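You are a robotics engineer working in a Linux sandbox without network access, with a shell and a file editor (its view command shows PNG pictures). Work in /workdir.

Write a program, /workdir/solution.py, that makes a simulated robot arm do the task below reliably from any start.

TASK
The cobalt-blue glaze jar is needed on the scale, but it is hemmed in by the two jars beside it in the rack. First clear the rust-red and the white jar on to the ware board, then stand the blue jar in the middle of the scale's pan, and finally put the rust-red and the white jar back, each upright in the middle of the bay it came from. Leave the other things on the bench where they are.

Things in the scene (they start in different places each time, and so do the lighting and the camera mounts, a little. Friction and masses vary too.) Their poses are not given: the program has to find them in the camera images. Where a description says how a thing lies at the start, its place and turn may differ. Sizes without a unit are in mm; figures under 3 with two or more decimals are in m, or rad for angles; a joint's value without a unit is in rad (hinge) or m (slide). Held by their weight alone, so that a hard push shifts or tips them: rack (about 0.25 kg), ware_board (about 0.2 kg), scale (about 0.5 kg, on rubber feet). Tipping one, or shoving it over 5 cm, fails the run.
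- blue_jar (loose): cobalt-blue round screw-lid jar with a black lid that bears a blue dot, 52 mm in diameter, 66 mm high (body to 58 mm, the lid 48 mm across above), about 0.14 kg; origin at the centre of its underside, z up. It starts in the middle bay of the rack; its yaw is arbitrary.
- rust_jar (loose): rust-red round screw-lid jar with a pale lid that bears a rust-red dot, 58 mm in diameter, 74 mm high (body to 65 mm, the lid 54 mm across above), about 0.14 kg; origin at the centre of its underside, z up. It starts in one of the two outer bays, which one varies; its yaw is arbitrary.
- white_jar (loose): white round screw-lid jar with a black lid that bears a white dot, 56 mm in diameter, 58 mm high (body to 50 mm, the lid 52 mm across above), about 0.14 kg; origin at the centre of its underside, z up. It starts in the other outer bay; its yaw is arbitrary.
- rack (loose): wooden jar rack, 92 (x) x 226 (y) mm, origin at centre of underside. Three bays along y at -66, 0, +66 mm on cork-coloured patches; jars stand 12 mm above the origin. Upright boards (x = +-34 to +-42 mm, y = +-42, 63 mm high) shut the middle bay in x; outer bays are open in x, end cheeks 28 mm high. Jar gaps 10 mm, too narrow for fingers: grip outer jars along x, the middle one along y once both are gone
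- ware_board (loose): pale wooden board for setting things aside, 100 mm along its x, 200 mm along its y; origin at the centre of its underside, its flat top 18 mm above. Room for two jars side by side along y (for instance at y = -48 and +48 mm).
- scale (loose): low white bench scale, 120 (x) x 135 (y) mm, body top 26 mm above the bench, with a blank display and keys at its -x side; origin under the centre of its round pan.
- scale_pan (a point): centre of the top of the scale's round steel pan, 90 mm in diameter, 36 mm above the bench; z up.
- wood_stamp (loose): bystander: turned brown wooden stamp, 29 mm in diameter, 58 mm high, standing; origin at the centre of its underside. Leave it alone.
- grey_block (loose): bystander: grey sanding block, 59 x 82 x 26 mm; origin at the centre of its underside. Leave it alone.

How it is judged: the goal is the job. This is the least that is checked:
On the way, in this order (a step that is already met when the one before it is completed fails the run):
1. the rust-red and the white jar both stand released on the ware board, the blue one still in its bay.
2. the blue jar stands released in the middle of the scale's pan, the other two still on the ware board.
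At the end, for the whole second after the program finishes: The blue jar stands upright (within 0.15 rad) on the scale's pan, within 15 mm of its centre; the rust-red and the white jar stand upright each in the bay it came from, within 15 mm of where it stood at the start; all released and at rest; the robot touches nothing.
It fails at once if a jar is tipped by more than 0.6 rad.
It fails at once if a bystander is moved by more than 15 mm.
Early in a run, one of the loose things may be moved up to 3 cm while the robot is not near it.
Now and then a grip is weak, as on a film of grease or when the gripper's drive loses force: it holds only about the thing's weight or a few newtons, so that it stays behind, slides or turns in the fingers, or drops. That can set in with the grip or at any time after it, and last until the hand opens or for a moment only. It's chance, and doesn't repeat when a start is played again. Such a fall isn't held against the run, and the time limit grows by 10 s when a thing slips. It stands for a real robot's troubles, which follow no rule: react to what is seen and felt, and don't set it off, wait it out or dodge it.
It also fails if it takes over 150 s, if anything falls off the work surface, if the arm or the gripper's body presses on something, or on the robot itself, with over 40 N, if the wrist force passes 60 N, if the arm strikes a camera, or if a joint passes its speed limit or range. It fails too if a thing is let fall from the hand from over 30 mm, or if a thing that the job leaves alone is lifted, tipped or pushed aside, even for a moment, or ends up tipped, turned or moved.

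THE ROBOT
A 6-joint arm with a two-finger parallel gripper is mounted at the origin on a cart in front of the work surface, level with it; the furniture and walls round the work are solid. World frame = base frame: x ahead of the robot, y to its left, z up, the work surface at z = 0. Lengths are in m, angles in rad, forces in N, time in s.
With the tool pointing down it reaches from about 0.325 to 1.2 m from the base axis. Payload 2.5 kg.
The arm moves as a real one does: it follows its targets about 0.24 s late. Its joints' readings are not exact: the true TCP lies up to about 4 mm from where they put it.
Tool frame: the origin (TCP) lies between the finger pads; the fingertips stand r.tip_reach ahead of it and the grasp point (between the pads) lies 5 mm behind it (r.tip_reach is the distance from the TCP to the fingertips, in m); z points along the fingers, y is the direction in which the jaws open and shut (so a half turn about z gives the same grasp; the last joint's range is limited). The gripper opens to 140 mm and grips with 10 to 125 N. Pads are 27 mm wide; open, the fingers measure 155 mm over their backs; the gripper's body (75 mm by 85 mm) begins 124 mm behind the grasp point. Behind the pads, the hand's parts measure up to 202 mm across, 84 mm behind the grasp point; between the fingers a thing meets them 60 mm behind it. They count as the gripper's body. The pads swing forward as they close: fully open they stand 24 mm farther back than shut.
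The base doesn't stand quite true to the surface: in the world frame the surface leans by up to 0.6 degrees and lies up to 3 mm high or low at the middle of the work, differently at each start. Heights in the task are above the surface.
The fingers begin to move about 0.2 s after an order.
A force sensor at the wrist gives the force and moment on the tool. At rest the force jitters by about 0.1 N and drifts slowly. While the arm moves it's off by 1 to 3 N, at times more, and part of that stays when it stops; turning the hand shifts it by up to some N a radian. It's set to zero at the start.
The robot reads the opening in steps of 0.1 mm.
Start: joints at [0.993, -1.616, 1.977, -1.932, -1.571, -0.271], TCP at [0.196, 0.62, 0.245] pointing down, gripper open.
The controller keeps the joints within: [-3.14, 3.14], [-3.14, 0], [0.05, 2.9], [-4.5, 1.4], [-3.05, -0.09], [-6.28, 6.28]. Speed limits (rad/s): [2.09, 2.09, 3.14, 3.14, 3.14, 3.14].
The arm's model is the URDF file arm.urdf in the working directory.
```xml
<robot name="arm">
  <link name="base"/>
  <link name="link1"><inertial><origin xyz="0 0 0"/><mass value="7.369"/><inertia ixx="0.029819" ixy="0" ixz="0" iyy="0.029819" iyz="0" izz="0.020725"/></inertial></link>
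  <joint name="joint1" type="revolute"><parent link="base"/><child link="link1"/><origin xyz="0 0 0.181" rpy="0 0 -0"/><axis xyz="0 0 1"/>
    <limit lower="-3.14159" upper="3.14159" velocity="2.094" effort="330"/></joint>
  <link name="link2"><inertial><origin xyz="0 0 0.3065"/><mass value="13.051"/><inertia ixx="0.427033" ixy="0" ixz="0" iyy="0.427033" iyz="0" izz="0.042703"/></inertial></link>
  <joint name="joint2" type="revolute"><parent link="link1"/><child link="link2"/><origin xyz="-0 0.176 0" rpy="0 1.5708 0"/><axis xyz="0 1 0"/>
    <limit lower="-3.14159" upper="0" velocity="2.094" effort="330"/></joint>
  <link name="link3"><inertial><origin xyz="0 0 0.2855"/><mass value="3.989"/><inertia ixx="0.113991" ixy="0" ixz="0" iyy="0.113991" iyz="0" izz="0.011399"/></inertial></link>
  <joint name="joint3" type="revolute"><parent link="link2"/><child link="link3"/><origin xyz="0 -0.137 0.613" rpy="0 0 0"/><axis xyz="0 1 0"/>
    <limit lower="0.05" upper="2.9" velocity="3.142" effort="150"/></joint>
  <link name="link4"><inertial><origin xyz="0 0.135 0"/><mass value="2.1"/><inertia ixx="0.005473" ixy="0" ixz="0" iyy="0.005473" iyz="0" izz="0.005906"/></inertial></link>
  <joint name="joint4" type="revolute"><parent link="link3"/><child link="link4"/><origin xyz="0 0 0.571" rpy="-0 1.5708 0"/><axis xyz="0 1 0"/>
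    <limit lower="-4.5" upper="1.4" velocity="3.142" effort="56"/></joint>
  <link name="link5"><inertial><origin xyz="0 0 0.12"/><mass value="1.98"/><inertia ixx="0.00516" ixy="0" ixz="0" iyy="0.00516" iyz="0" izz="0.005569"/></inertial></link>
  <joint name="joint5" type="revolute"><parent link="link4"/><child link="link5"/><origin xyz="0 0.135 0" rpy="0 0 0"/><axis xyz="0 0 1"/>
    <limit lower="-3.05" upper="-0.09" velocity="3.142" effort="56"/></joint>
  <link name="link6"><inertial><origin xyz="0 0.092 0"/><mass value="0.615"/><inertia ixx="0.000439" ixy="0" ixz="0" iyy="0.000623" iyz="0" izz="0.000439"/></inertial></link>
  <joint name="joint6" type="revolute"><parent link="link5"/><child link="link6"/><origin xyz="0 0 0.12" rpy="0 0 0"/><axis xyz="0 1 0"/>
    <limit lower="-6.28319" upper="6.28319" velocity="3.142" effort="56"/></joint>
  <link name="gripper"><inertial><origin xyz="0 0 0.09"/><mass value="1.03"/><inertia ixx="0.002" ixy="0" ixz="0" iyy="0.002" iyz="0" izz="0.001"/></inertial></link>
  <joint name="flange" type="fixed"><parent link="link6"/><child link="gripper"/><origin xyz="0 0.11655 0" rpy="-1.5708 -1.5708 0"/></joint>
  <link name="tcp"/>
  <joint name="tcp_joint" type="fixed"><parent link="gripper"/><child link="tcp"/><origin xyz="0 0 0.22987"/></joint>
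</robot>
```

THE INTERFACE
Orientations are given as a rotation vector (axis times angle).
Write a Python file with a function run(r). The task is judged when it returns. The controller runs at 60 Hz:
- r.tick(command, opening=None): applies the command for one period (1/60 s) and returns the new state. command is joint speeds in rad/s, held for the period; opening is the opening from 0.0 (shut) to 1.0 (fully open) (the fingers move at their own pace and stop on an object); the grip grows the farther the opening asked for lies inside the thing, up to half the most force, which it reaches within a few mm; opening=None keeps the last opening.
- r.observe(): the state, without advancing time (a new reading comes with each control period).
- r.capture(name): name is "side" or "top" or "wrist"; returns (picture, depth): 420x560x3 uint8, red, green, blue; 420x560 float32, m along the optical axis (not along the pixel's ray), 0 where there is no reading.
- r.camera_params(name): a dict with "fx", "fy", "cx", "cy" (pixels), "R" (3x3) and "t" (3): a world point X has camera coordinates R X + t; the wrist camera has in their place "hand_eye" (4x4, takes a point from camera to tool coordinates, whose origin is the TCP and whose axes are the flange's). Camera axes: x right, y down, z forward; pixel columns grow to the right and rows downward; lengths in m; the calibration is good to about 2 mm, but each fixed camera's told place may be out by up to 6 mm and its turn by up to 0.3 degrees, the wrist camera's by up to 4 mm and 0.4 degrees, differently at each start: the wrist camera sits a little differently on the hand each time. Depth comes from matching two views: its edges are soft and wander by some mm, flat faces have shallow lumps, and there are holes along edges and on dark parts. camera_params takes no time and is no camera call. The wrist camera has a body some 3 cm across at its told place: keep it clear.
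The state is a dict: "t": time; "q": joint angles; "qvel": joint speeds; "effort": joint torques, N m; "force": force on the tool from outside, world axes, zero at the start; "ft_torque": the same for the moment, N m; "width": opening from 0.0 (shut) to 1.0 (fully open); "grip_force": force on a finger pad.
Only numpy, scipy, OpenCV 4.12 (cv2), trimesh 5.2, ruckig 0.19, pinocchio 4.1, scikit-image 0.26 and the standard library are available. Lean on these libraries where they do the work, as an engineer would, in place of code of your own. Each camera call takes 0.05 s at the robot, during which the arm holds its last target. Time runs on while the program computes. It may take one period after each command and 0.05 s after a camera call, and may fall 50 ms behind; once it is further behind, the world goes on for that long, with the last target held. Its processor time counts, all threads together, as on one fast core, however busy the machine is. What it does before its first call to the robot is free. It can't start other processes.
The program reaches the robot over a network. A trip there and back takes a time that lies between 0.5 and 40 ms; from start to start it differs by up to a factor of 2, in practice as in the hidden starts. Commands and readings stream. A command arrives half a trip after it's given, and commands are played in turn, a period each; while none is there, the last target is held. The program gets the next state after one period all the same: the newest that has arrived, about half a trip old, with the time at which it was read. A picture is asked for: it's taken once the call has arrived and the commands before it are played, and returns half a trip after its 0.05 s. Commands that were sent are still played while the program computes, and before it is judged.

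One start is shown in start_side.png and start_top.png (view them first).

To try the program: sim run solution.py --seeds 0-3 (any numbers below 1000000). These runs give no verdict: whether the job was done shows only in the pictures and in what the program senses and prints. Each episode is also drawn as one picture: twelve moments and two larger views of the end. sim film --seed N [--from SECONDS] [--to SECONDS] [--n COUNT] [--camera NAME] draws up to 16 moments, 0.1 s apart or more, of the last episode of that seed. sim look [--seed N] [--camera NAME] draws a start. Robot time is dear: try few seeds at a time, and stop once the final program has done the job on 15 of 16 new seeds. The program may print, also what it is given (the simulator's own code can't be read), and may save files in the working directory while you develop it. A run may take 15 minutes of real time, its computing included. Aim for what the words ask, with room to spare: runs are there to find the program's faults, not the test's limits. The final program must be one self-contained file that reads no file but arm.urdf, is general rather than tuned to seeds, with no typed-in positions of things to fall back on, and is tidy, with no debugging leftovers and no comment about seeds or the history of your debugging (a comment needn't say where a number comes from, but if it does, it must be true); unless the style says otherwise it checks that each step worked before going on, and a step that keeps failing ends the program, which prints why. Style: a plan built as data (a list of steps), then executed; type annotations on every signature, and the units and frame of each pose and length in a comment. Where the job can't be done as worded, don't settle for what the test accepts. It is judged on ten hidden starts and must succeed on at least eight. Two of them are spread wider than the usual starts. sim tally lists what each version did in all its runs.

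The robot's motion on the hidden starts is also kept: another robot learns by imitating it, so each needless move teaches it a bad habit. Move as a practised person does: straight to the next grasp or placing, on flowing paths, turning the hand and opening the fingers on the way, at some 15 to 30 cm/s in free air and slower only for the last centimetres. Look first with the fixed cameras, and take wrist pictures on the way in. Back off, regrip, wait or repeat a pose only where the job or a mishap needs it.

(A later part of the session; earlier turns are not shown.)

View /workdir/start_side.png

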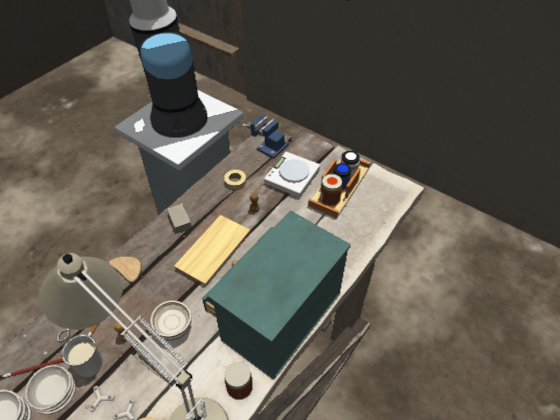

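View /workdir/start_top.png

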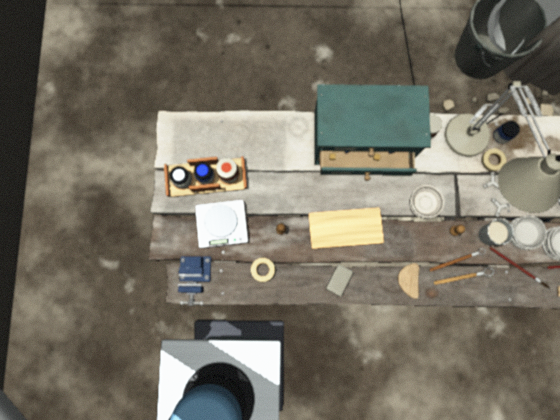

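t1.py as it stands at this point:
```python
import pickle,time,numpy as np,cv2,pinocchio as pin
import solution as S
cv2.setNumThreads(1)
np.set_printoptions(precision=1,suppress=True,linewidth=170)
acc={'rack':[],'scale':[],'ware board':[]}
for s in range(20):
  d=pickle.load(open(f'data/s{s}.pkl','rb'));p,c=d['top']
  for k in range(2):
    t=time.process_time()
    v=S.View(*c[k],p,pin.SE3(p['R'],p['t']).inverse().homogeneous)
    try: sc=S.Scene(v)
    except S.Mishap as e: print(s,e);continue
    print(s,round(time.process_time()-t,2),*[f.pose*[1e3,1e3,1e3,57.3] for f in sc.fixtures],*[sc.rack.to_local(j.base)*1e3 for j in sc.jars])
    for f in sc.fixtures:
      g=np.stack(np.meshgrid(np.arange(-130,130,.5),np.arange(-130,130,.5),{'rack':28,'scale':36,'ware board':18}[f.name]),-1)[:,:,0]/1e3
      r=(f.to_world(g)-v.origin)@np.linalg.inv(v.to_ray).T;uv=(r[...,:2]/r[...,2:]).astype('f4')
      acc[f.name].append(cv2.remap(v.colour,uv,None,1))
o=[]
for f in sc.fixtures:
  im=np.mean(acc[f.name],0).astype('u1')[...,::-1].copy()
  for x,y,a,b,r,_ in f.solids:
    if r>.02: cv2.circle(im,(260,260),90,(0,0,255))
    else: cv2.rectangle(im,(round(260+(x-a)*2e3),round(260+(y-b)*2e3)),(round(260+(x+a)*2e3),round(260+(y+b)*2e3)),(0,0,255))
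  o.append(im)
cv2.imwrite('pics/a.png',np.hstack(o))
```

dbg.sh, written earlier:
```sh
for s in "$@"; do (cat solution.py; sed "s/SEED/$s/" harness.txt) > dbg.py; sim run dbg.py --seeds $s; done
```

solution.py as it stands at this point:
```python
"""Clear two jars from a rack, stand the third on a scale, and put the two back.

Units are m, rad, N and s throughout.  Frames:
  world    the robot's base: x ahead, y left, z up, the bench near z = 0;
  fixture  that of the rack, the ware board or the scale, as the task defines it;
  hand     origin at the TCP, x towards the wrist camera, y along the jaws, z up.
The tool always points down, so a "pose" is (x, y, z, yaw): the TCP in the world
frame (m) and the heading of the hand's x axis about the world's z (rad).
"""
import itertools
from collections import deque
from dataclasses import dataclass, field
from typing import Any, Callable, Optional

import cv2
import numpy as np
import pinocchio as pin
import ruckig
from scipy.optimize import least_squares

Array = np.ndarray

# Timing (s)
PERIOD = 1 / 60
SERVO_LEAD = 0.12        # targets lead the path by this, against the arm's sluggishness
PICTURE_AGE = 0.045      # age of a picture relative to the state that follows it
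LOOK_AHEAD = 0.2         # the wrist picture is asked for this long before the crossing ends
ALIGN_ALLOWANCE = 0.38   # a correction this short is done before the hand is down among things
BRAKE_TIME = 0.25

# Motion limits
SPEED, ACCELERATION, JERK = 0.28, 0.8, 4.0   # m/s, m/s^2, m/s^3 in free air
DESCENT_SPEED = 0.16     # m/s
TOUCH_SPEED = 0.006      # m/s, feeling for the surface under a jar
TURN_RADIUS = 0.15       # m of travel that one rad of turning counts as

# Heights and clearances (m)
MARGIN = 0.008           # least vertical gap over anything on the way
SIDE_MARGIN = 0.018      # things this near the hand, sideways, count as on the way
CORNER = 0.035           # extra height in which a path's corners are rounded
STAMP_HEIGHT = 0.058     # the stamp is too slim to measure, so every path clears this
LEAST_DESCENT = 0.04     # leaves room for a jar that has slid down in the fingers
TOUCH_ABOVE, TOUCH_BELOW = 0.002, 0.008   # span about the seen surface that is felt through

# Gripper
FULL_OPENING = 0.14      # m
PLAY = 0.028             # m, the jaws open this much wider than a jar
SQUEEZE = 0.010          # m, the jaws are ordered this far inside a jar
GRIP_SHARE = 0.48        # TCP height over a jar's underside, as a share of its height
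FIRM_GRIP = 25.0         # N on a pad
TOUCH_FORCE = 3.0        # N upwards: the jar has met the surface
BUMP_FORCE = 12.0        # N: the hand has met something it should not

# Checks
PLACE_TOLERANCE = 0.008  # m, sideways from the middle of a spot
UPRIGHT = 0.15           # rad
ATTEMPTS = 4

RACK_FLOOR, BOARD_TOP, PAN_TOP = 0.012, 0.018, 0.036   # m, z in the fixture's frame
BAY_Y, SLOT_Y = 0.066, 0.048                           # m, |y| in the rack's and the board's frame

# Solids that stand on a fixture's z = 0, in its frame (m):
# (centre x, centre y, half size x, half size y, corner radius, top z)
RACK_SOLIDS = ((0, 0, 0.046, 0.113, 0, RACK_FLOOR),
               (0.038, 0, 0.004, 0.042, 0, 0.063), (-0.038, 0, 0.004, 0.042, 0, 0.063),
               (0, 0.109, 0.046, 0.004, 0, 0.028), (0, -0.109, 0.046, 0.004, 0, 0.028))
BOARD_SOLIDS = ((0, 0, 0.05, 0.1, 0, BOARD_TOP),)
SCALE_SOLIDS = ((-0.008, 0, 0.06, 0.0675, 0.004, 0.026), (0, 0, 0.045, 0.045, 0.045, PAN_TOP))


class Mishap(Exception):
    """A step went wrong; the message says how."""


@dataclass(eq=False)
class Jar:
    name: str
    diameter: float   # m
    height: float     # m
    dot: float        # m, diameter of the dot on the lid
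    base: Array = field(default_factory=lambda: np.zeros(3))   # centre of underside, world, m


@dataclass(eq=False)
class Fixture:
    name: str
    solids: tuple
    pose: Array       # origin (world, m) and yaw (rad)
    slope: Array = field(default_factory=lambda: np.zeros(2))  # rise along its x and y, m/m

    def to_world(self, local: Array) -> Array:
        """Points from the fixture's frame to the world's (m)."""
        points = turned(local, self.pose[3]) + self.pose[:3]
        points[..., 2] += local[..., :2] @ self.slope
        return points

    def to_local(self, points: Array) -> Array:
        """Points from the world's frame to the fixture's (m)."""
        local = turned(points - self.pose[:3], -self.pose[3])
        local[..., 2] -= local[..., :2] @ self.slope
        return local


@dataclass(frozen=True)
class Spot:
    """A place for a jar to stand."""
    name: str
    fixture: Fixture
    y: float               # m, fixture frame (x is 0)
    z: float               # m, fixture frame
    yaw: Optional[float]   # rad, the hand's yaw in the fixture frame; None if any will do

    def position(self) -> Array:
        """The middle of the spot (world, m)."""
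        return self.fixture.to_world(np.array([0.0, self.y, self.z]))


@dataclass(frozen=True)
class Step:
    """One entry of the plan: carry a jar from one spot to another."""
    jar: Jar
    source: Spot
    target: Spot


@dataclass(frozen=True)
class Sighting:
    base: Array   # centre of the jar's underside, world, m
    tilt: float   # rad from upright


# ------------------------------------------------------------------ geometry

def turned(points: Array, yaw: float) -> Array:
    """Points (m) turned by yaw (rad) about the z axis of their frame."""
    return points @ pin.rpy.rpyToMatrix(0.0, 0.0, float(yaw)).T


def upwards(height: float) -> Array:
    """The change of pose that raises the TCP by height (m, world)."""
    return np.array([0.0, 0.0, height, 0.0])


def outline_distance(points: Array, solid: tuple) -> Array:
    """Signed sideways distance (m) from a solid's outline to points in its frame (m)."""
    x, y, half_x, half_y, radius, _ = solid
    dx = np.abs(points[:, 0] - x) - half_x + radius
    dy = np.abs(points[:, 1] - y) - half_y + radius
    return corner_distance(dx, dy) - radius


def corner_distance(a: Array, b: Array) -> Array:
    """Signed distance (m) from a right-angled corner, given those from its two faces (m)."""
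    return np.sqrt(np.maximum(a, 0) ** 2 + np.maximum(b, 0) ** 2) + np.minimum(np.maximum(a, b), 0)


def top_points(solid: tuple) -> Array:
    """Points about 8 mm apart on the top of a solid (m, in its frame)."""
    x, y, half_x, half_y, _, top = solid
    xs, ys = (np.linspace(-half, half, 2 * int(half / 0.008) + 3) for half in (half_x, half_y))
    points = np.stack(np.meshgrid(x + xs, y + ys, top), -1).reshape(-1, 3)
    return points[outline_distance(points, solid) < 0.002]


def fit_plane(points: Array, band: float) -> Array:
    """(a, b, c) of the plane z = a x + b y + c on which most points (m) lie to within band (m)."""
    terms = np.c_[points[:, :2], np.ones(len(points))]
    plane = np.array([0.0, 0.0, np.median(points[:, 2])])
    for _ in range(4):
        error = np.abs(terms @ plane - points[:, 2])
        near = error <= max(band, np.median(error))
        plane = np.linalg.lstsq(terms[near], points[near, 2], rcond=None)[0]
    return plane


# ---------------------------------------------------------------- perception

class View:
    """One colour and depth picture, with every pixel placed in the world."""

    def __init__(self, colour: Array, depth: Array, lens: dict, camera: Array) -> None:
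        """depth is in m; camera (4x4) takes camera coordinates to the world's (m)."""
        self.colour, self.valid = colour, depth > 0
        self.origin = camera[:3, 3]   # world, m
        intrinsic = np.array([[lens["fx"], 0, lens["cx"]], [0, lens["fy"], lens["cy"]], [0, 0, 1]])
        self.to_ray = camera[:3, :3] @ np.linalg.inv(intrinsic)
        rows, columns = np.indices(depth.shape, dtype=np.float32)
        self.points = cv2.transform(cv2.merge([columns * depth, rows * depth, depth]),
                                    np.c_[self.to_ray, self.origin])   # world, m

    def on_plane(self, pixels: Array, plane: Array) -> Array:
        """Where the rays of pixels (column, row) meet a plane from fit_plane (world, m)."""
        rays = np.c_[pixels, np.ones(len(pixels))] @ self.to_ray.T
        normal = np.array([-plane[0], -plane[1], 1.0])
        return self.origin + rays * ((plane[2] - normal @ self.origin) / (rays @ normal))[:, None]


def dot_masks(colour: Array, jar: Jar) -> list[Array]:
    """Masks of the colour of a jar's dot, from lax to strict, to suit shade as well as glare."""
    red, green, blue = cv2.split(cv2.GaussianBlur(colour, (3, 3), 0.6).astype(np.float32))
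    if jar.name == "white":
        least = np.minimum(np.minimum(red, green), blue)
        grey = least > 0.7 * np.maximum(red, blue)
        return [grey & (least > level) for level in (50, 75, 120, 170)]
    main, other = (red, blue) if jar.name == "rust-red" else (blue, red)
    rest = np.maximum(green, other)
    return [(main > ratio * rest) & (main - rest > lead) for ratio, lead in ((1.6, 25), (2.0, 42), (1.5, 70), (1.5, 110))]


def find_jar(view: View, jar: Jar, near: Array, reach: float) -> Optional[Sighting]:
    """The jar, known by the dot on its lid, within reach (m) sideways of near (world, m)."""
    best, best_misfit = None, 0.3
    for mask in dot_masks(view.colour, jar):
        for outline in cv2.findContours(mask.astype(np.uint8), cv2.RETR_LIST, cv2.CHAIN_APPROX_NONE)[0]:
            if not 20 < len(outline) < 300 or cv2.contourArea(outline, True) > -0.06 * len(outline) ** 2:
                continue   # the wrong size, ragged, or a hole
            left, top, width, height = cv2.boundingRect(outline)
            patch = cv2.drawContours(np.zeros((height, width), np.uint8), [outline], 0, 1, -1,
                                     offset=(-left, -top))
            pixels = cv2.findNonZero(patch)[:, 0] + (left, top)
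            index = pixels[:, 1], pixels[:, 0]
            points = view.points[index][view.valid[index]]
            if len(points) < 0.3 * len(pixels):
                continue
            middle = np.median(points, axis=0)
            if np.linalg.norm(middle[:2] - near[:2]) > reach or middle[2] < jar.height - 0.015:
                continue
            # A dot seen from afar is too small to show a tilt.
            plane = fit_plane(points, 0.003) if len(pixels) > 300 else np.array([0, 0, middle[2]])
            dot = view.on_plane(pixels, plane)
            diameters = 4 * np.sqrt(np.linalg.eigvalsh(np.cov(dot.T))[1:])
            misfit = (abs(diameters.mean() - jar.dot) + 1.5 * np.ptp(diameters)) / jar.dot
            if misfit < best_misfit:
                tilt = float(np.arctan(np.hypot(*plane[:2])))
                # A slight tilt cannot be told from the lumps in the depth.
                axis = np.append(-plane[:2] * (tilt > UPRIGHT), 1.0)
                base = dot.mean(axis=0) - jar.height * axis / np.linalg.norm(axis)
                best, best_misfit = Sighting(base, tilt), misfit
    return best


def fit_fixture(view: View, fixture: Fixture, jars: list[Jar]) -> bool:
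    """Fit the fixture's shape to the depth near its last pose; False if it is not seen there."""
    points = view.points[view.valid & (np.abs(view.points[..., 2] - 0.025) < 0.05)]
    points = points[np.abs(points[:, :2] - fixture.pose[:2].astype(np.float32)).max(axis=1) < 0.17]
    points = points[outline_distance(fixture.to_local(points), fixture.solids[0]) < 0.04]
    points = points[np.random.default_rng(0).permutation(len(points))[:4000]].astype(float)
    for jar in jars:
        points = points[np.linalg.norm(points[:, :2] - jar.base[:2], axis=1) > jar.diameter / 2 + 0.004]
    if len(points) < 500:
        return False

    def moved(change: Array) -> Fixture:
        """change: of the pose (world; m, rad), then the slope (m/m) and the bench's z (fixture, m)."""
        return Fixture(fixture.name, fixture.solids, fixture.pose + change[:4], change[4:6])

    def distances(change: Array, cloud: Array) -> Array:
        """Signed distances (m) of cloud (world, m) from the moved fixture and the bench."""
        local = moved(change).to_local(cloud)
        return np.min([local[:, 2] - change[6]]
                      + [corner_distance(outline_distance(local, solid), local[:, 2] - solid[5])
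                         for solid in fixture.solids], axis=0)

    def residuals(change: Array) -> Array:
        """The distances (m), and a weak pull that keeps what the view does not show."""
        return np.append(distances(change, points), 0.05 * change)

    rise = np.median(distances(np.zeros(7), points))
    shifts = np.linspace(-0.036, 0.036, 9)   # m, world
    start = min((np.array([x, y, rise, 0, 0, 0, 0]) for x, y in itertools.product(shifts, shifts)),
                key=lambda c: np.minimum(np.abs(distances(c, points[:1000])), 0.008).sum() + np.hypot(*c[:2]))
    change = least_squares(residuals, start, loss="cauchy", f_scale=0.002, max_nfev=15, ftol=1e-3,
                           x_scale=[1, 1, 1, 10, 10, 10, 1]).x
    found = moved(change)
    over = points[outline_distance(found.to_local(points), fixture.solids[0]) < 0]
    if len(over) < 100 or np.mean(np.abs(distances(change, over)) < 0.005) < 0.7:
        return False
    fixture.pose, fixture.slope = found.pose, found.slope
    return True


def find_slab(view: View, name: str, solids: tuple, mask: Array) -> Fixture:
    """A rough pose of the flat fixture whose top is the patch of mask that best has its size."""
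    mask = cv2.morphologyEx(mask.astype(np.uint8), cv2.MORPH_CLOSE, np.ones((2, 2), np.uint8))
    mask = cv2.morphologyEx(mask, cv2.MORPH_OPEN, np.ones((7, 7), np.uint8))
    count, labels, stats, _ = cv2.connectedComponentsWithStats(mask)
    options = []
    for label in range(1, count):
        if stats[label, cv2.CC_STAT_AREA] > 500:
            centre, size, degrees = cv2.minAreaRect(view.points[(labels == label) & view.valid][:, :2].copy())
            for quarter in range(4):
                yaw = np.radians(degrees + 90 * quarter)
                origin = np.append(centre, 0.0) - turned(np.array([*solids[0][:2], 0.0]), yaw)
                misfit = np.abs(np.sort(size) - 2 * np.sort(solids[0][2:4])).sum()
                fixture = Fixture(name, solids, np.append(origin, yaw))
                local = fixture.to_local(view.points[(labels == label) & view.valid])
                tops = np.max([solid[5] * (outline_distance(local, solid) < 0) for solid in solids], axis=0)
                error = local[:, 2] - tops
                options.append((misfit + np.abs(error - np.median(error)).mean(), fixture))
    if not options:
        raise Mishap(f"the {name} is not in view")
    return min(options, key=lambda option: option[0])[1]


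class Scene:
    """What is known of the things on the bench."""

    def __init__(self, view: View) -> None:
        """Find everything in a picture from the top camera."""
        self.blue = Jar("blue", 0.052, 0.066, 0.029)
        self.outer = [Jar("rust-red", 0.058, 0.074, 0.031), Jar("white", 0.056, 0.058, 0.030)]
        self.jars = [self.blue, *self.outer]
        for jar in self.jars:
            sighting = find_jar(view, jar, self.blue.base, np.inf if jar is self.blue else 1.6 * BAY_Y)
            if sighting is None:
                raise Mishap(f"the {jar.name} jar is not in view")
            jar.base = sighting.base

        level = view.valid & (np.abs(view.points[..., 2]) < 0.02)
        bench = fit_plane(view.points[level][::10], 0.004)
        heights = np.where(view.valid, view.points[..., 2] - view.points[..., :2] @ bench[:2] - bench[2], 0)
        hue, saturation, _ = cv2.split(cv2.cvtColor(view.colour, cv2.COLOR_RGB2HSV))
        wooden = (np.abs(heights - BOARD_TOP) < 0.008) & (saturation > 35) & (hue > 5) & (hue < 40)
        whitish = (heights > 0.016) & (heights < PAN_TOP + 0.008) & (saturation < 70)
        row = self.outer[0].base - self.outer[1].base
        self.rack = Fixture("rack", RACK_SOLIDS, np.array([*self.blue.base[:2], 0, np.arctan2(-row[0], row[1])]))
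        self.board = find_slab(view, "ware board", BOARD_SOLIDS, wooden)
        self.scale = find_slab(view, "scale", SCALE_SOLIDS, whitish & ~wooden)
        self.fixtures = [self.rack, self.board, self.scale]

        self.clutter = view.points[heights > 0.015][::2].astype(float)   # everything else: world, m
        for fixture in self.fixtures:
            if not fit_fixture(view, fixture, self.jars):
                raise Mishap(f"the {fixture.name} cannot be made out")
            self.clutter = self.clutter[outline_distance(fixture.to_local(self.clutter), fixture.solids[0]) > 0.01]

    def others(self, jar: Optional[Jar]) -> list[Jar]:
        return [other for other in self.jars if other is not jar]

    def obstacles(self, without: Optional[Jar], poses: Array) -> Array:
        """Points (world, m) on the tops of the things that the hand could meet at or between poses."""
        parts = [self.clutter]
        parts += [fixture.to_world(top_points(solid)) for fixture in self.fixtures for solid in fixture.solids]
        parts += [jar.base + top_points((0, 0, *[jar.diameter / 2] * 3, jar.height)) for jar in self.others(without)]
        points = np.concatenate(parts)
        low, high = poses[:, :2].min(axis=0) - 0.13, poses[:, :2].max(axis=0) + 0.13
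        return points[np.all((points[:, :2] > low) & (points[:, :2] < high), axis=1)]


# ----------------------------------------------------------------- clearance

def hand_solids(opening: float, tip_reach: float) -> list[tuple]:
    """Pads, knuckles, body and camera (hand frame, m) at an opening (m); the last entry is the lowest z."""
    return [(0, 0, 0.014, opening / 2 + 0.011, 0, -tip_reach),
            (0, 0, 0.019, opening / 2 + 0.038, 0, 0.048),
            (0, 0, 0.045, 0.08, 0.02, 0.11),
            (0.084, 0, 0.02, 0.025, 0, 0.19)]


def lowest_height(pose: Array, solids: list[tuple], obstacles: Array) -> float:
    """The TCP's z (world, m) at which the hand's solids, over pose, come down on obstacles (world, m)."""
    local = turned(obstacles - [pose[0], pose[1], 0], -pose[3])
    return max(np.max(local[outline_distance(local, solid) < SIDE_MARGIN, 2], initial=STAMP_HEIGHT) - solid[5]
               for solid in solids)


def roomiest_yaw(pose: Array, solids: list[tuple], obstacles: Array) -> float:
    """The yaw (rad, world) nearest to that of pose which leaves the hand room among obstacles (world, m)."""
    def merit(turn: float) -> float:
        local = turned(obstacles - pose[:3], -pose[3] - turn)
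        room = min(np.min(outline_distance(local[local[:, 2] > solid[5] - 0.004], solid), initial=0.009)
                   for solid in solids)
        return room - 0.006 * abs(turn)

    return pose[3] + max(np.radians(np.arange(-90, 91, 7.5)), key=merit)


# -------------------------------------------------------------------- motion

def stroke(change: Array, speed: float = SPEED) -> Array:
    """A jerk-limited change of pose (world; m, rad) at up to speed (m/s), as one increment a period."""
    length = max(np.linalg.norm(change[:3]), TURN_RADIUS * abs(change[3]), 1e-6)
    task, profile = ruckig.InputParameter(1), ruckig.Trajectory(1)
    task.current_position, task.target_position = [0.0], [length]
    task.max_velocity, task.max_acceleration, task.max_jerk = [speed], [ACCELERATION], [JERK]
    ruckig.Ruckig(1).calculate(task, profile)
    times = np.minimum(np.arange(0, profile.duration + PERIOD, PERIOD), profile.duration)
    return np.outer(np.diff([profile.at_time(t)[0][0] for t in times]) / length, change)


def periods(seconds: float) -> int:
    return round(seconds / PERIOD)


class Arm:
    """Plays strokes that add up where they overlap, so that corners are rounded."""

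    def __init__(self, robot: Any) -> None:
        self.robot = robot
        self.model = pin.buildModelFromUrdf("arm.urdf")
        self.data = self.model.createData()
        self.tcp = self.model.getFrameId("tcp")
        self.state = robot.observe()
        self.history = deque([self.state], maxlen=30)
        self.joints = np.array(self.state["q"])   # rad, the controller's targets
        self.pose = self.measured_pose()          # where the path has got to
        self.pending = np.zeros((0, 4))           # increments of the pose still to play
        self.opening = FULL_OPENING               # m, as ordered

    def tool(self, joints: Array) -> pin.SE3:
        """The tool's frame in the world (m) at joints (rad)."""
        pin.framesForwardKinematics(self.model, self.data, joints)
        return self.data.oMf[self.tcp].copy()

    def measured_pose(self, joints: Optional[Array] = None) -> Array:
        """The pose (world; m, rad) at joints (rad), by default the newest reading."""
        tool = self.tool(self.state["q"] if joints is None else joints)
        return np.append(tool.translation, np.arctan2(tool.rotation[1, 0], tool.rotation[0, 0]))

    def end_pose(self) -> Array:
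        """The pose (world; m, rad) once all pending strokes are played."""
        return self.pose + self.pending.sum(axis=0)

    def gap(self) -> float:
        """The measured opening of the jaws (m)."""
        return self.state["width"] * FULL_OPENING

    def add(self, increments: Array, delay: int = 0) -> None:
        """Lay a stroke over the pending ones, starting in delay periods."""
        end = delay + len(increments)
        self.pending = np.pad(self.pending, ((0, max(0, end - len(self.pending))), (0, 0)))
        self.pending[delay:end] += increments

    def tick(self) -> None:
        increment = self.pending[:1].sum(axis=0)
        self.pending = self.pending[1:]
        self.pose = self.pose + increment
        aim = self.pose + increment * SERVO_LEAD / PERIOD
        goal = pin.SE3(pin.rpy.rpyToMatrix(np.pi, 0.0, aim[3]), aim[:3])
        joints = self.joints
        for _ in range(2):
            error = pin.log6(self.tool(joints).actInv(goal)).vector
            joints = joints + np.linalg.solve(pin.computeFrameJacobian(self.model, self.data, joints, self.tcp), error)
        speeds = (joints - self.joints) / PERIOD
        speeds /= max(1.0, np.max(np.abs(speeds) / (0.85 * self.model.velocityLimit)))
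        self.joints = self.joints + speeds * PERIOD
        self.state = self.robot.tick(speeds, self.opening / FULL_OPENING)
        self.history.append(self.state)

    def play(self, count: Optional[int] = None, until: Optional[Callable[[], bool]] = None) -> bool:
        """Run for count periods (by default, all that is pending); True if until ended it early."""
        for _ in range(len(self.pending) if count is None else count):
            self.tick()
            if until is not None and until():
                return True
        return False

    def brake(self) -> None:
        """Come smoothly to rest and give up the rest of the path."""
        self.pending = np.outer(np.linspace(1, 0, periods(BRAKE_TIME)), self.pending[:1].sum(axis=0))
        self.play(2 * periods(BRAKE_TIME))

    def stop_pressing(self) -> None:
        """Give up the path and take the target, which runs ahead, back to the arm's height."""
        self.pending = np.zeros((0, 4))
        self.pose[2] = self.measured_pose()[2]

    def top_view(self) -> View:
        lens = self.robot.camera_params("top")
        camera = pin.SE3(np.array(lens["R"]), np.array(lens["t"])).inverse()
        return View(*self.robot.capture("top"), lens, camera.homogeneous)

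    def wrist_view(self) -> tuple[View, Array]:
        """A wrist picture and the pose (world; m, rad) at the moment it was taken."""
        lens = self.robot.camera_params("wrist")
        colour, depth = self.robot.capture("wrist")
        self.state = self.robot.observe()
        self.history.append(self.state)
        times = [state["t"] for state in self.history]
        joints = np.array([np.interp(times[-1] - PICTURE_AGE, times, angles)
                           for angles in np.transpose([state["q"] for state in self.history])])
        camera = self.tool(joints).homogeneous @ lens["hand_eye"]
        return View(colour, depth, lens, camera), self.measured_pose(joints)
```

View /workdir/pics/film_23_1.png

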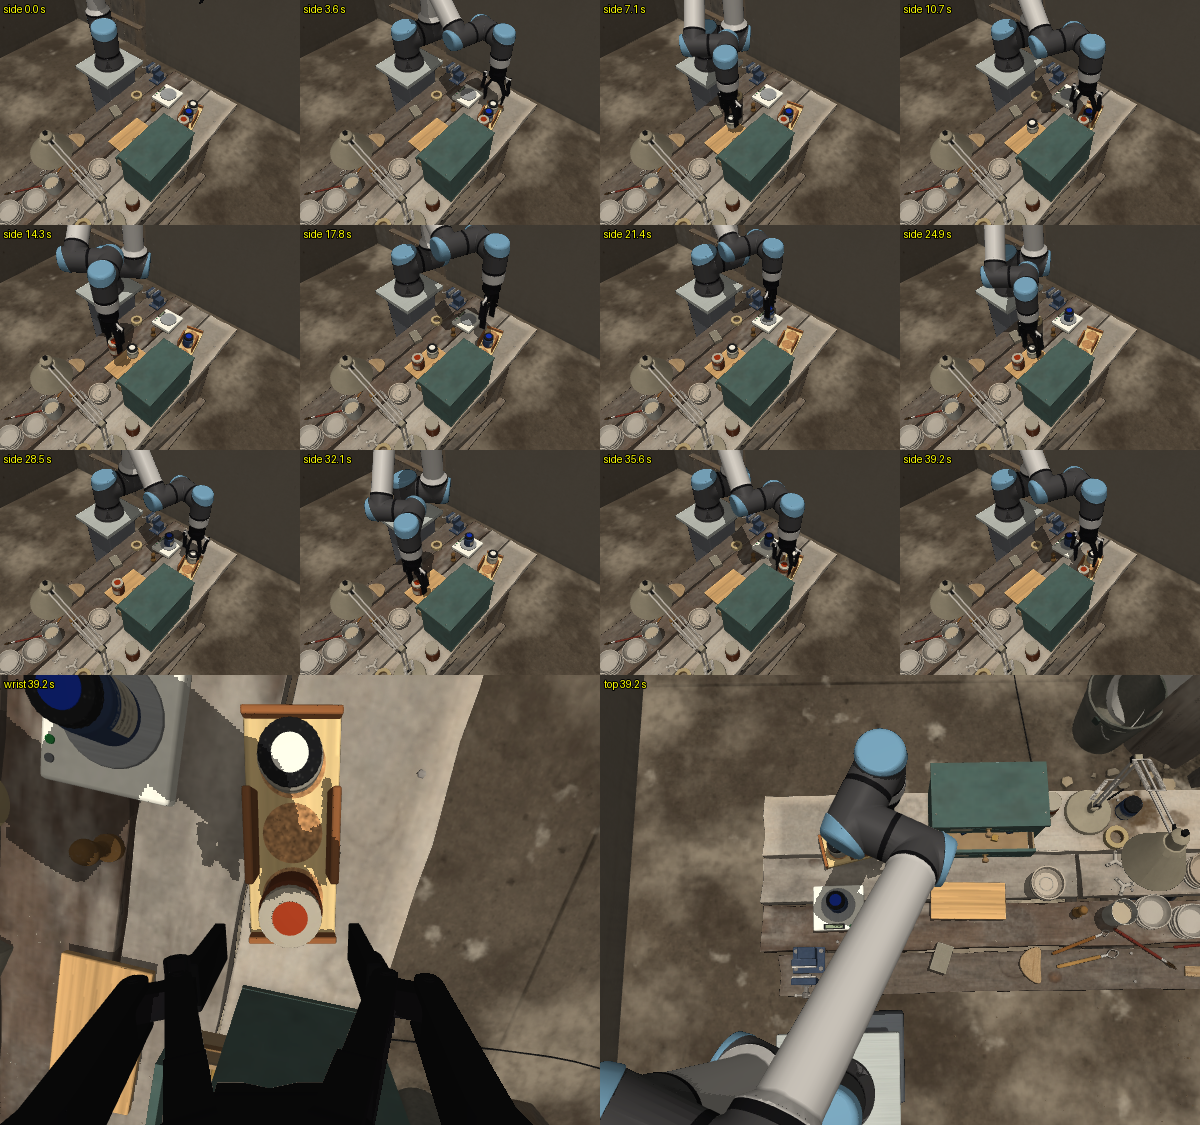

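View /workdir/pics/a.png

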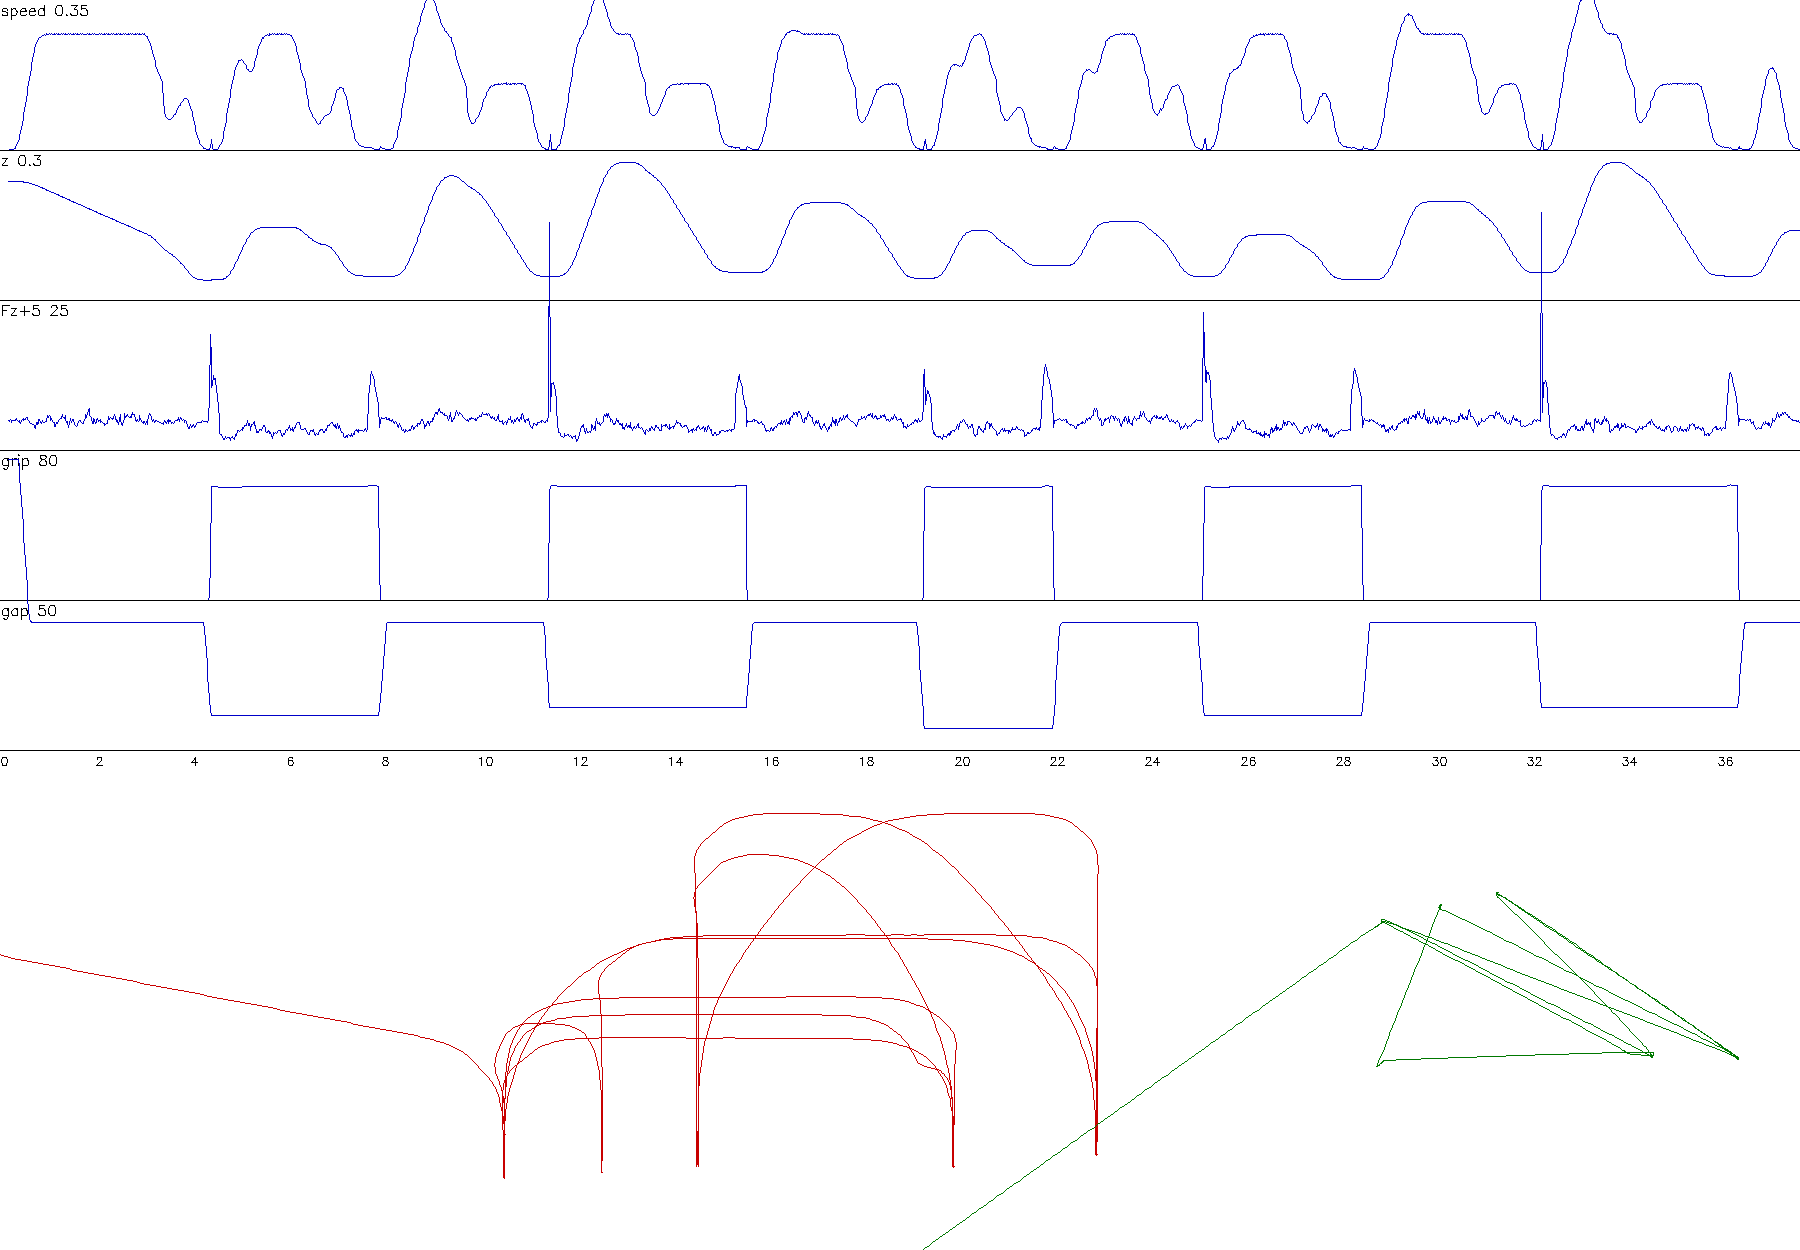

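```bash
cd /workdir; python3 - <<'E'
s=open('solution.py').read()
a=s.index("    def travel(self");b=s.index("        cleared = np.searchsorted")
s=s[:a]+'''    def choose_route(self, start: Array, goal: Array) -> tuple[float, float, Array]:
        """The shortest way between two poses (world; m, rad), over or round what stands between.

        Returns its bow (m), its length (m) and the safe heights (world, m) at ROUTE_SHARES.
        """
        best, least_cost = None, np.inf
        for bow in BOWS:
            poses = bowed(start, goal, bow, ROUTE_SHARES)
            length = np.linalg.norm(np.diff(poses[:, :2], axis=0), axis=1).sum()
            if best is not None:
                hopeless = length + CLIMB_COST * best[2][[0, -1]].max() >= least_cost
                if hopeless or np.linalg.norm(poses[:, :2], axis=1).min() < LEAST_REACH:
                    continue
            safe = self.safe_heights(poses)
            if length + CLIMB_COST * safe.max() < least_cost:
                best, least_cost = (bow, length, safe), length + CLIMB_COST * safe.max() - 0.005
        return best

    def travel(self, goal: Array) -> None:
        """Swing up, across and down towards goal (world; m, rad); returns in motion, just short of above it."""
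        arm = self.arm
        start = arm.end_pose()
        bow, length, safe = self.choose_route(start, goal)
        length = max(length, TURN_RADIUS * abs(goal[3] - start[3]), 1e-4)
        hover = max(safe.max(), goal[2] + LEAST_DESCENT)
        cruise = hover + min(CORNER, length / 2)
        lift = max(0.0, cruise - start[2])
        rise, sink = stroke(upwards(lift), VERTICAL_SPEED), stroke(upwards(hover - cruise))
        done = stroke(upwards(length))[:, 2].cumsum() / length
        across = np.diff(bowed(start, np.array([*goal[:2], cruise - lift, goal[3]]), bow, np.append(0, done)), axis=0)

        # The crossing starts as early as it can without outrunning the rise.
'''+s[b:]
s=s.replace("np.interp(done, shares, safe)","np.interp(done, ROUTE_SHARES, safe)").replace("done * distance > 0.002","done * length > 0.002")
s=s.replace("DESCENT_SPEED = 0.16     # m/s","VERTICAL_SPEED = 0.18    # m/s").replace("DESCENT_SPEED","VERTICAL_SPEED").replace("= 0.28, 0.8","= 0.27, 0.8")
s=s.replace("\n# Heights and",'''
# Routes
BOWS = (0.0, 0.025, -0.025, 0.05, -0.05, 0.08, -0.08, 0.12, -0.12)   # m, sideways from the straight line
ROUTE_SHARES = np.linspace(0, 1, 21)   # where along a route the clearance is checked
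CLIMB_COST = 2.0         # m of detour that 1 m of height is worth
LEAST_REACH = 0.36       # m from the base's axis

# Heights and''')
s=s.replace('''def periods(''','''def bowed(start: Array, goal: Array, bow: float, shares: Array) -> Array:
    """Poses (world; m, rad) at shares of the way from start to goal, on a curve bowed left by bow (m)."""
    change = goal - start
    left = np.array([-change[1], change[0], 0.0, 0.0]) / max(np.hypot(*change[:2]), 1e-6)
    return start + np.outer(shares, change) + np.outer(4 * bow * shares * (1 - shares), left)


def periods(''')
# gentle closing
s=s.replace("GRIP_LEAD = 0.08 ","GRIP_LEAD = 0.22 ").replace("JAW_TIMEOUT = 0.8","JAW_TIMEOUT = 1.0")
s=s.replace("SQUEEZE = 0.010 ","CLOSING_SPEED = 0.11     # m/s\nSQUEEZE = 0.010 ")
s=s.replace("        self.opening = FULL_OPENING               # m, as ordered\n","        self.opening = FULL_OPENING               # m, wanted between the jaws\n        self.ordered = FULL_OPENING               # m, follows opening at CLOSING_SPEED\n")
s=s.replace("        self.state = self.robot.tick(speeds, self.opening / FULL_OPENING)","        self.ordered = max(self.opening, self.ordered - CLOSING_SPEED * PERIOD)\n        self.state = self.robot.tick(speeds, self.ordered / FULL_OPENING)")
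# cheaper
s=s.replace('''    def merit(turn: float) -> float:
        local = turned(obstacles - pose[:3], -pose[3] - turn)
        room = min(np.min(outline_distance(local[local[:, 2] > solid[5] - 0.004], solid), initial=0.009)
                   for solid in solids)
        return room - 0.006 * abs(turn)

''','''    def merit(turn: float) -> float:
        """The sideways room (m) after a turn (rad), less a charge for turning."""
        local = turned(obstacles - pose[:3], -pose[3] - turn)
        room = min(np.min(outline_distance(local[local[:, 2] > solid[5] - 0.004], solid), initial=AMPLE_ROOM)
                   for solid in solids)
        return room - 0.006 * abs(turn)

    if merit(0.0) >= AMPLE_ROOM:
        return pose[3]
''').replace("CORNER = 0.035 ","AMPLE_ROOM = 0.009       # sideways, round the open hand at a jar\nCORNER = 0.035 ")
s=s.replace('''        self.clutter = view.points[heights > 0.015][::2].astype(float)   # everything else: world, m
''','''        raised = view.points[heights > 0.015].astype(float)
        raised = raised[np.argsort(-raised[:, 2])]
        cells = np.floor(raised[:, :2] / 0.007) @ [1, 10000]
        self.clutter = raised[np.unique(cells, return_index=True)[1]]   # tops of all other things: world, m
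''')
s=s.replace("def top_points(","@functools.cache\ndef top_points(").replace("import itertools","import functools\nimport itertools")
s=s.replace('''    best, best_misfit = None, 0.3
    for mask in dot_masks(view.colour, jar):
        for outline in cv2.findContours(mask.astype(np.uint8), cv2.RETR_LIST, cv2.CHAIN_APPROX_NONE)[0]:
''','''    span = np.array([reach + DOT_DIAMETER, reach + DOT_DIAMETER, 0.2])
    centre = np.array([near[0], near[1], jar.height - 0.015 + span[2]])
    column, row, columns, rows = cv2.boundingRect(cv2.inRange(view.points, centre - span, centre + span) * view.valid)
    if not columns:
        return None
    best, best_misfit = None, 0.3
    for mask in dot_masks(view.colour[row:row + rows, column:column + columns], jar):
        outlines, _ = cv2.findContours(mask.astype(np.uint8), cv2.RETR_LIST, cv2.CHAIN_APPROX_NONE, offset=(column, row))
        for outline in outlines:
''').replace("np.inf if jar is self.blue else","1.2 if jar is self.blue else")
s=s.replace('''    points = view.points[view.valid & (np.abs(view.points[..., 2] - 0.025) < 0.05)]
    points = points[np.abs(points[:, :2] - fixture.pose[:2].astype(np.float32)).max(axis=1) < 0.17]
    points = points[outline_distance(fixture.to_local(points), fixture.solids[0]) < 0.04]
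    points = points[np.random.default_rng(0).permutation(len(points))[:4000]].astype(float)
''','''    centre, span = np.array([*fixture.pose[:2], 0.025]), np.array([0.17, 0.17, 0.05])
    index = np.flatnonzero(cv2.inRange(view.points, centre - span, centre + span) * view.valid)
    points = view.points.reshape(-1, 3)[np.random.default_rng(0).permutation(index)[:15000]].astype(float)
    points = points[outline_distance(fixture.to_local(points), fixture.solids[0]) < 0.04][:3000]
''').replace("points[:1000]","points[:700]")
open('solution.py','w').write(s)
h=open('harness.txt').read().replace("    L=[];","    np.set_printoptions(suppress=True);L=[];")
open('harness.txt','w').write(h)
E
python3 t1.py | grep -c "\["; bash dbg.sh 1 2 5 14 18 19
```

```text
40
seed 1: ran (37.33 s, 0.33 s of it while the program computed)
  peaks (forces smoothed over 0.04 s; joint_speed as a share of its limit): {'wrist_N': 11.81, 'joint_speed': 0.4}
  printed:
         corr [  3.7  -5.  -49.4   2.5] yaw 104
         corr [ -1.9 -26.  -64.7  -0.7] yaw 89
         hold [ -0.6   2.2 -28.4] err [0.3 0.1 0.5] touch 0.5 F 9.3
      8.1 s: the white jar stands on the ware board
         corr [  1.   -1.6 -60.   -0.2] yaw 104
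         corr [  2.7   0.9 -64.1   0.8] yaw 90
         hold [ -0.2   2.  -36.1] err [0.4 0.3 0.6] touch 0.5 F 8.0
     14.7 s: the rust-red jar stands on the ware board
         corr [  3.9  -0.9 -72.   -0.1] yaw 194
         corr [  6.   -7.4 -36.    0. ] yaw 194
         hold [ -0.6   1.5 -32.2] err [-0.4 -0.5  0.7] touch 0.6 F 8.5
     21.1 s: the blue jar stands on the scale's pan
         corr [  1.2  -0.2 -78.4  -0.3] yaw 89
         corr [ -1.1   2.  -56.6   0.2] yaw 104
         hold [  0.    2.1 -28.4] err [ 0.4 -0.3  0.6] touch 0.6 F 8.1
     27.6 s: the white jar stands in its bay
         corr [ -1.4   0.5 -60.7   7.4] yaw 89
         corr [ -0.2   0.8 -56.9  -0.3] yaw 104
         hold [ -0.5   1.9 -36.1] err [ 0.2 -0.3  0.5] touch 0.5 F 7.9
     34.7 s: the rust-red jar stands in its bay
    done
seed 1 drawn, picture: /workdir/pics/film_24_1.png
1 run
seed 2: ran (39.84 s, 0.22 s of it while the program computed)
  peaks (forces smoothed over 0.04 s; joint_speed as a share of its limit): {'wrist_N': 11.84, 'joint_speed': 0.28}
  printed:
         corr [ -2.2  -0.9 -62.6   1.3] yaw 72
         corr [ -4.5  -5.  -69.5   1.6] yaw 83
         hold [  0.4  -0.9 -36. ] err [ 0.1 -0.   1.6] touch 1.5 F 10.4
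      8.6 s: the rust-red jar stands on the ware board
         corr [  1.2   0.7 -73.   -0.1] yaw 72
         corr [ -1.    3.9 -81.5  -0.3] yaw 83
         hold [ -1.   -1.2 -27.6] err [0.4 0.1 0.7] touch 0.6 F 9.2
     15.7 s: the white jar stands on the ware board
         corr [  0.2   3.8 -67.8  -0.1] yaw 162
         corr [  5.2  29.2 -42.6   0. ] yaw 162
         hold [  0.4  -1.2 -32.1] err [ 0.2 -0.3  1.4] touch 1.4 F 8.7
     22.3 s: the blue jar stands on the scale's pan
         corr [  0.4  -1.5 -75.    0.3] yaw 83
         corr [ -2.4  -4.  -57.3   0.1] yaw 72
         hold [  1.4  -0.7 -35.3] err [0.7 0.1 0.6] touch 0.6 F 8.4
     29.8 s: the rust-red jar stands in its bay
         corr [ -0.5  -0.4 -66.7   0.1] yaw 83
         corr [ -1.5   0.3 -71.4  -0.3] yaw 72
         hold [  1.5  -1.3 -27.7] err [ 0.2 -0.2  1.3] touch 1.3 F 8.6
     37.3 s: the white jar stands in its bay
    done
seed 2 drawn, picture: /workdir/pics/film_25_2.png
1 run
seed 5: ran (34.91 s, 0.19 s of it while the program computed)
  peaks (forces smoothed over 0.04 s; joint_speed as a share of its limit): {'wrist_N': 12.27, 'joint_speed': 0.65}
  printed:
         corr [  5.1   7.3 -48.8   1. ] yaw 75
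         corr [ 19.6  -6.4 -63.5   1.2] yaw 83
         hold [ -0.6  -1.6 -28.7] err [-0.4 -0.1 -0. ] touch 0.0 F 9.5
      7.8 s: the white jar stands on the ware board
         corr [  6.4   6.  -60.6   0.2] yaw 75
         corr [ -1.8   1.9 -64.3  -0. ] yaw 83
         hold [ -0.3  -1.4 -36.4] err [-0.  -0.3 -0. ] touch -0.1 F 9.3
     14.1 s: the rust-red jar stands on the ware board
         corr [ -5.1  -0.3 -71.2   0. ] yaw 165
         corr [ -1.1  -0.7 -35.8   0. ] yaw 165
         hold [  0.2  -1.8 -32.4] err [-0.  -0.4  0.2] touch 0.1 F 8.9
     20.1 s: the blue jar stands on the scale's pan
         corr [  4.9   1.4 -67.8   0.8] yaw 84
         corr [  4.7   1.  -56.9   0.5] yaw 76
         hold [  0.1  -1.4 -36.5] err [ 0.  0. -0.] touch -0.1 F 9.3
     26.4 s: the rust-red jar stands in its bay
         corr [  0.9   0.2 -59.4  -0.6] yaw 83
         corr [ -1.8   0.8 -56.   -0.4] yaw 75
         hold [  0.2  -1.5 -28.7] err [0.1 0.1 0. ] touch 0.0 F 9.7
     32.3 s: the white jar stands in its bay
    done
seed 5 drawn, picture: /workdir/pics/film_26_5.png
1 run
seed 14: ran (35.79 s, 0.22 s of it while the program computed)
  peaks (forces smoothed over 0.04 s; joint_speed as a share of its limit): {'wrist_N': 12.85, 'joint_speed': 0.56}
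  printed:
         corr [  6.7  -4.7 -54.   -0.4] yaw 92
         corr [ -1.3  -5.6 -68.8   0.6] yaw 95
         hold [ -0.4  -1.6 -28.3] err [-0.3 -0.2  1.3] touch 1.3 F 11.2
      7.6 s: the white jar stands on the ware board
         corr [  7.4  -6.3 -64.   -0. ] yaw 92
         corr [ -1.4   0.6 -67.9   0.3] yaw 95
         hold [  0.7  -0.9 -35.2] err [ 0.1 -0.1  0.5] touch 0.5 F 9.4
     14.1 s: the rust-red jar stands on the ware board
         corr [ -1.5   1.1 -68.6   0.2] yaw 183
         corr [-12.4  -1.4 -39.6   0. ] yaw 183
         hold [ -0.4  -1.6 -32.3] err [-0.2  0.4  1.3] touch 1.2 F 7.9
     20.4 s: the blue jar stands on the scale's pan
         corr [ -0.3   1.1 -73.7  -0.4] yaw 94
         corr [ -1.    0.4 -57.5   0. ] yaw 93
         hold [ -1.1  -0.9 -35.4] err [ 0.1 -0.1  0.5] touch 0.5 F 7.5
     27.0 s: the rust-red jar stands in its bay
         corr [ -0.3  -0.2 -65.4  -0.2] yaw 94
         corr [ -0.3   0.3 -58.2  -0.1] yaw 93
         hold [ -1.3  -1.4 -27.8] err [ 0.1 -0.1  1.2] touch 1.1 F 9.4
     33.2 s: the white jar stands in its bay
    done
seed 14 drawn, picture: /workdir/pics/film_27_14.png
1 run
seed 18: ran (33.29 s, 0.34 s of it while the program computed)
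  peaks (forces smoothed over 0.04 s; joint_speed as a share of its limit): {'wrist_N': 12.89, 'joint_speed': 0.51}
  printed:
         corr [  2.6  -3.8 -57.8   1.5] yaw 68
         corr [ -3.8  -3.1 -67.8   0.4] yaw 92
         hold [ -0.1  -1.3 -35.8] err [-0.5  0.7  1. ] touch 1.0 F 10.8
      7.6 s: the rust-red jar stands on the ware board
         corr [ -1.3   0.2 -73.3   0.1] yaw 68
         corr [ -0.4   2.  -67.9  -0.3] yaw 91
         hold [  0.3  -0.8 -28.2] err [-0.2 -0.1  0.9] touch 0.9 F 10.9
     13.3 s: the white jar stands on the ware board
         corr [  1.    1.7 -56.8  -0.3] yaw 158
         corr [ 16.2  -5.2 -34.7   7.5] yaw 165
         hold [  0.7  -1.1 -31.9] err [-0.1 -0.2  0.9] touch 0.8 F 8.3
     19.4 s: the blue jar stands on the scale's pan
         corr [ -1.   -0.4 -78.9  -0.1] yaw 91
         corr [ -2.5  -0.3 -57.2  -0.2] yaw 68
         hold [ -0.5  -0.7 -28.2] err [ 0.1 -0.3  0.7] touch 0.7 F 8.6
     25.3 s: the white jar stands in its bay
         corr [ -0.4   1.5 -60.2   0.5] yaw 92
         corr [ -1.2   0.9 -57.    0.3] yaw 68
         hold [ -0.6  -1.3 -35.8] err [-0.  -0.6  0.9] touch 0.8 F 7.5
     30.7 s: the rust-red jar stands in its bay
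    done
seed 18 drawn, picture: /workdir/pics/film_28_18.png
1 run
seed 19: ran (33.93 s, 0.12 s of it while the program computed)
  peaks (forces smoothed over 0.04 s; joint_speed as a share of its limit): {'wrist_N': 13.78, 'joint_speed': 0.47}
  printed:
         corr [ -2.   -5.3 -47.5   0.8] yaw 62
         corr [ -2.5  -5.9 -66.8  -0.7] yaw 91
         hold [  0.2   1.9 -28.2] err [0.  0.2 0.7] touch 0.7 F 9.4
      7.8 s: the white jar stands on the ware board
         corr [ -3.1  -5.6 -52.8  -0.2] yaw 62
         corr [  1.1   0.8 -67.7   0.4] yaw 92
         hold [  0.2   1.4 -35.9] err [-0.6  0.4  0.6] touch 0.5 F 9.0
     13.6 s: the rust-red jar stands on the ware board
         corr [  3.2  -3.6 -69.    0.2] yaw 152
         corr [ -3.8 -34.4 -34.8   0. ] yaw 152
         hold [  0.9   2.  -32. ] err [ 0.  -0.1  0.6] touch 0.6 F 8.2
     19.7 s: the blue jar stands on the scale's pan
         corr [  0.4   5.6 -70.2  -0.1] yaw 92
         corr [  2.1   3.7 -56.6  -0.3] yaw 62
         hold [ -1.7   1.5 -36.2] err [-0.1 -0.4  0.5] touch 0.4 F 9.8
     25.5 s: the rust-red jar stands in its bay
         corr [ -1.8  -1.7 -62.6  -0.2] yaw 92
         corr [  1.7   0.2 -56.8   0.2] yaw 62
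         hold [ -1.    1.9 -28.6] err [ 0.4 -0.6  0.5] touch 0.6 F 7.9
     31.4 s: the white jar stands in its bay
    done
seed 19 drawn, picture: /workdir/pics/film_29_19.png
1 run
```

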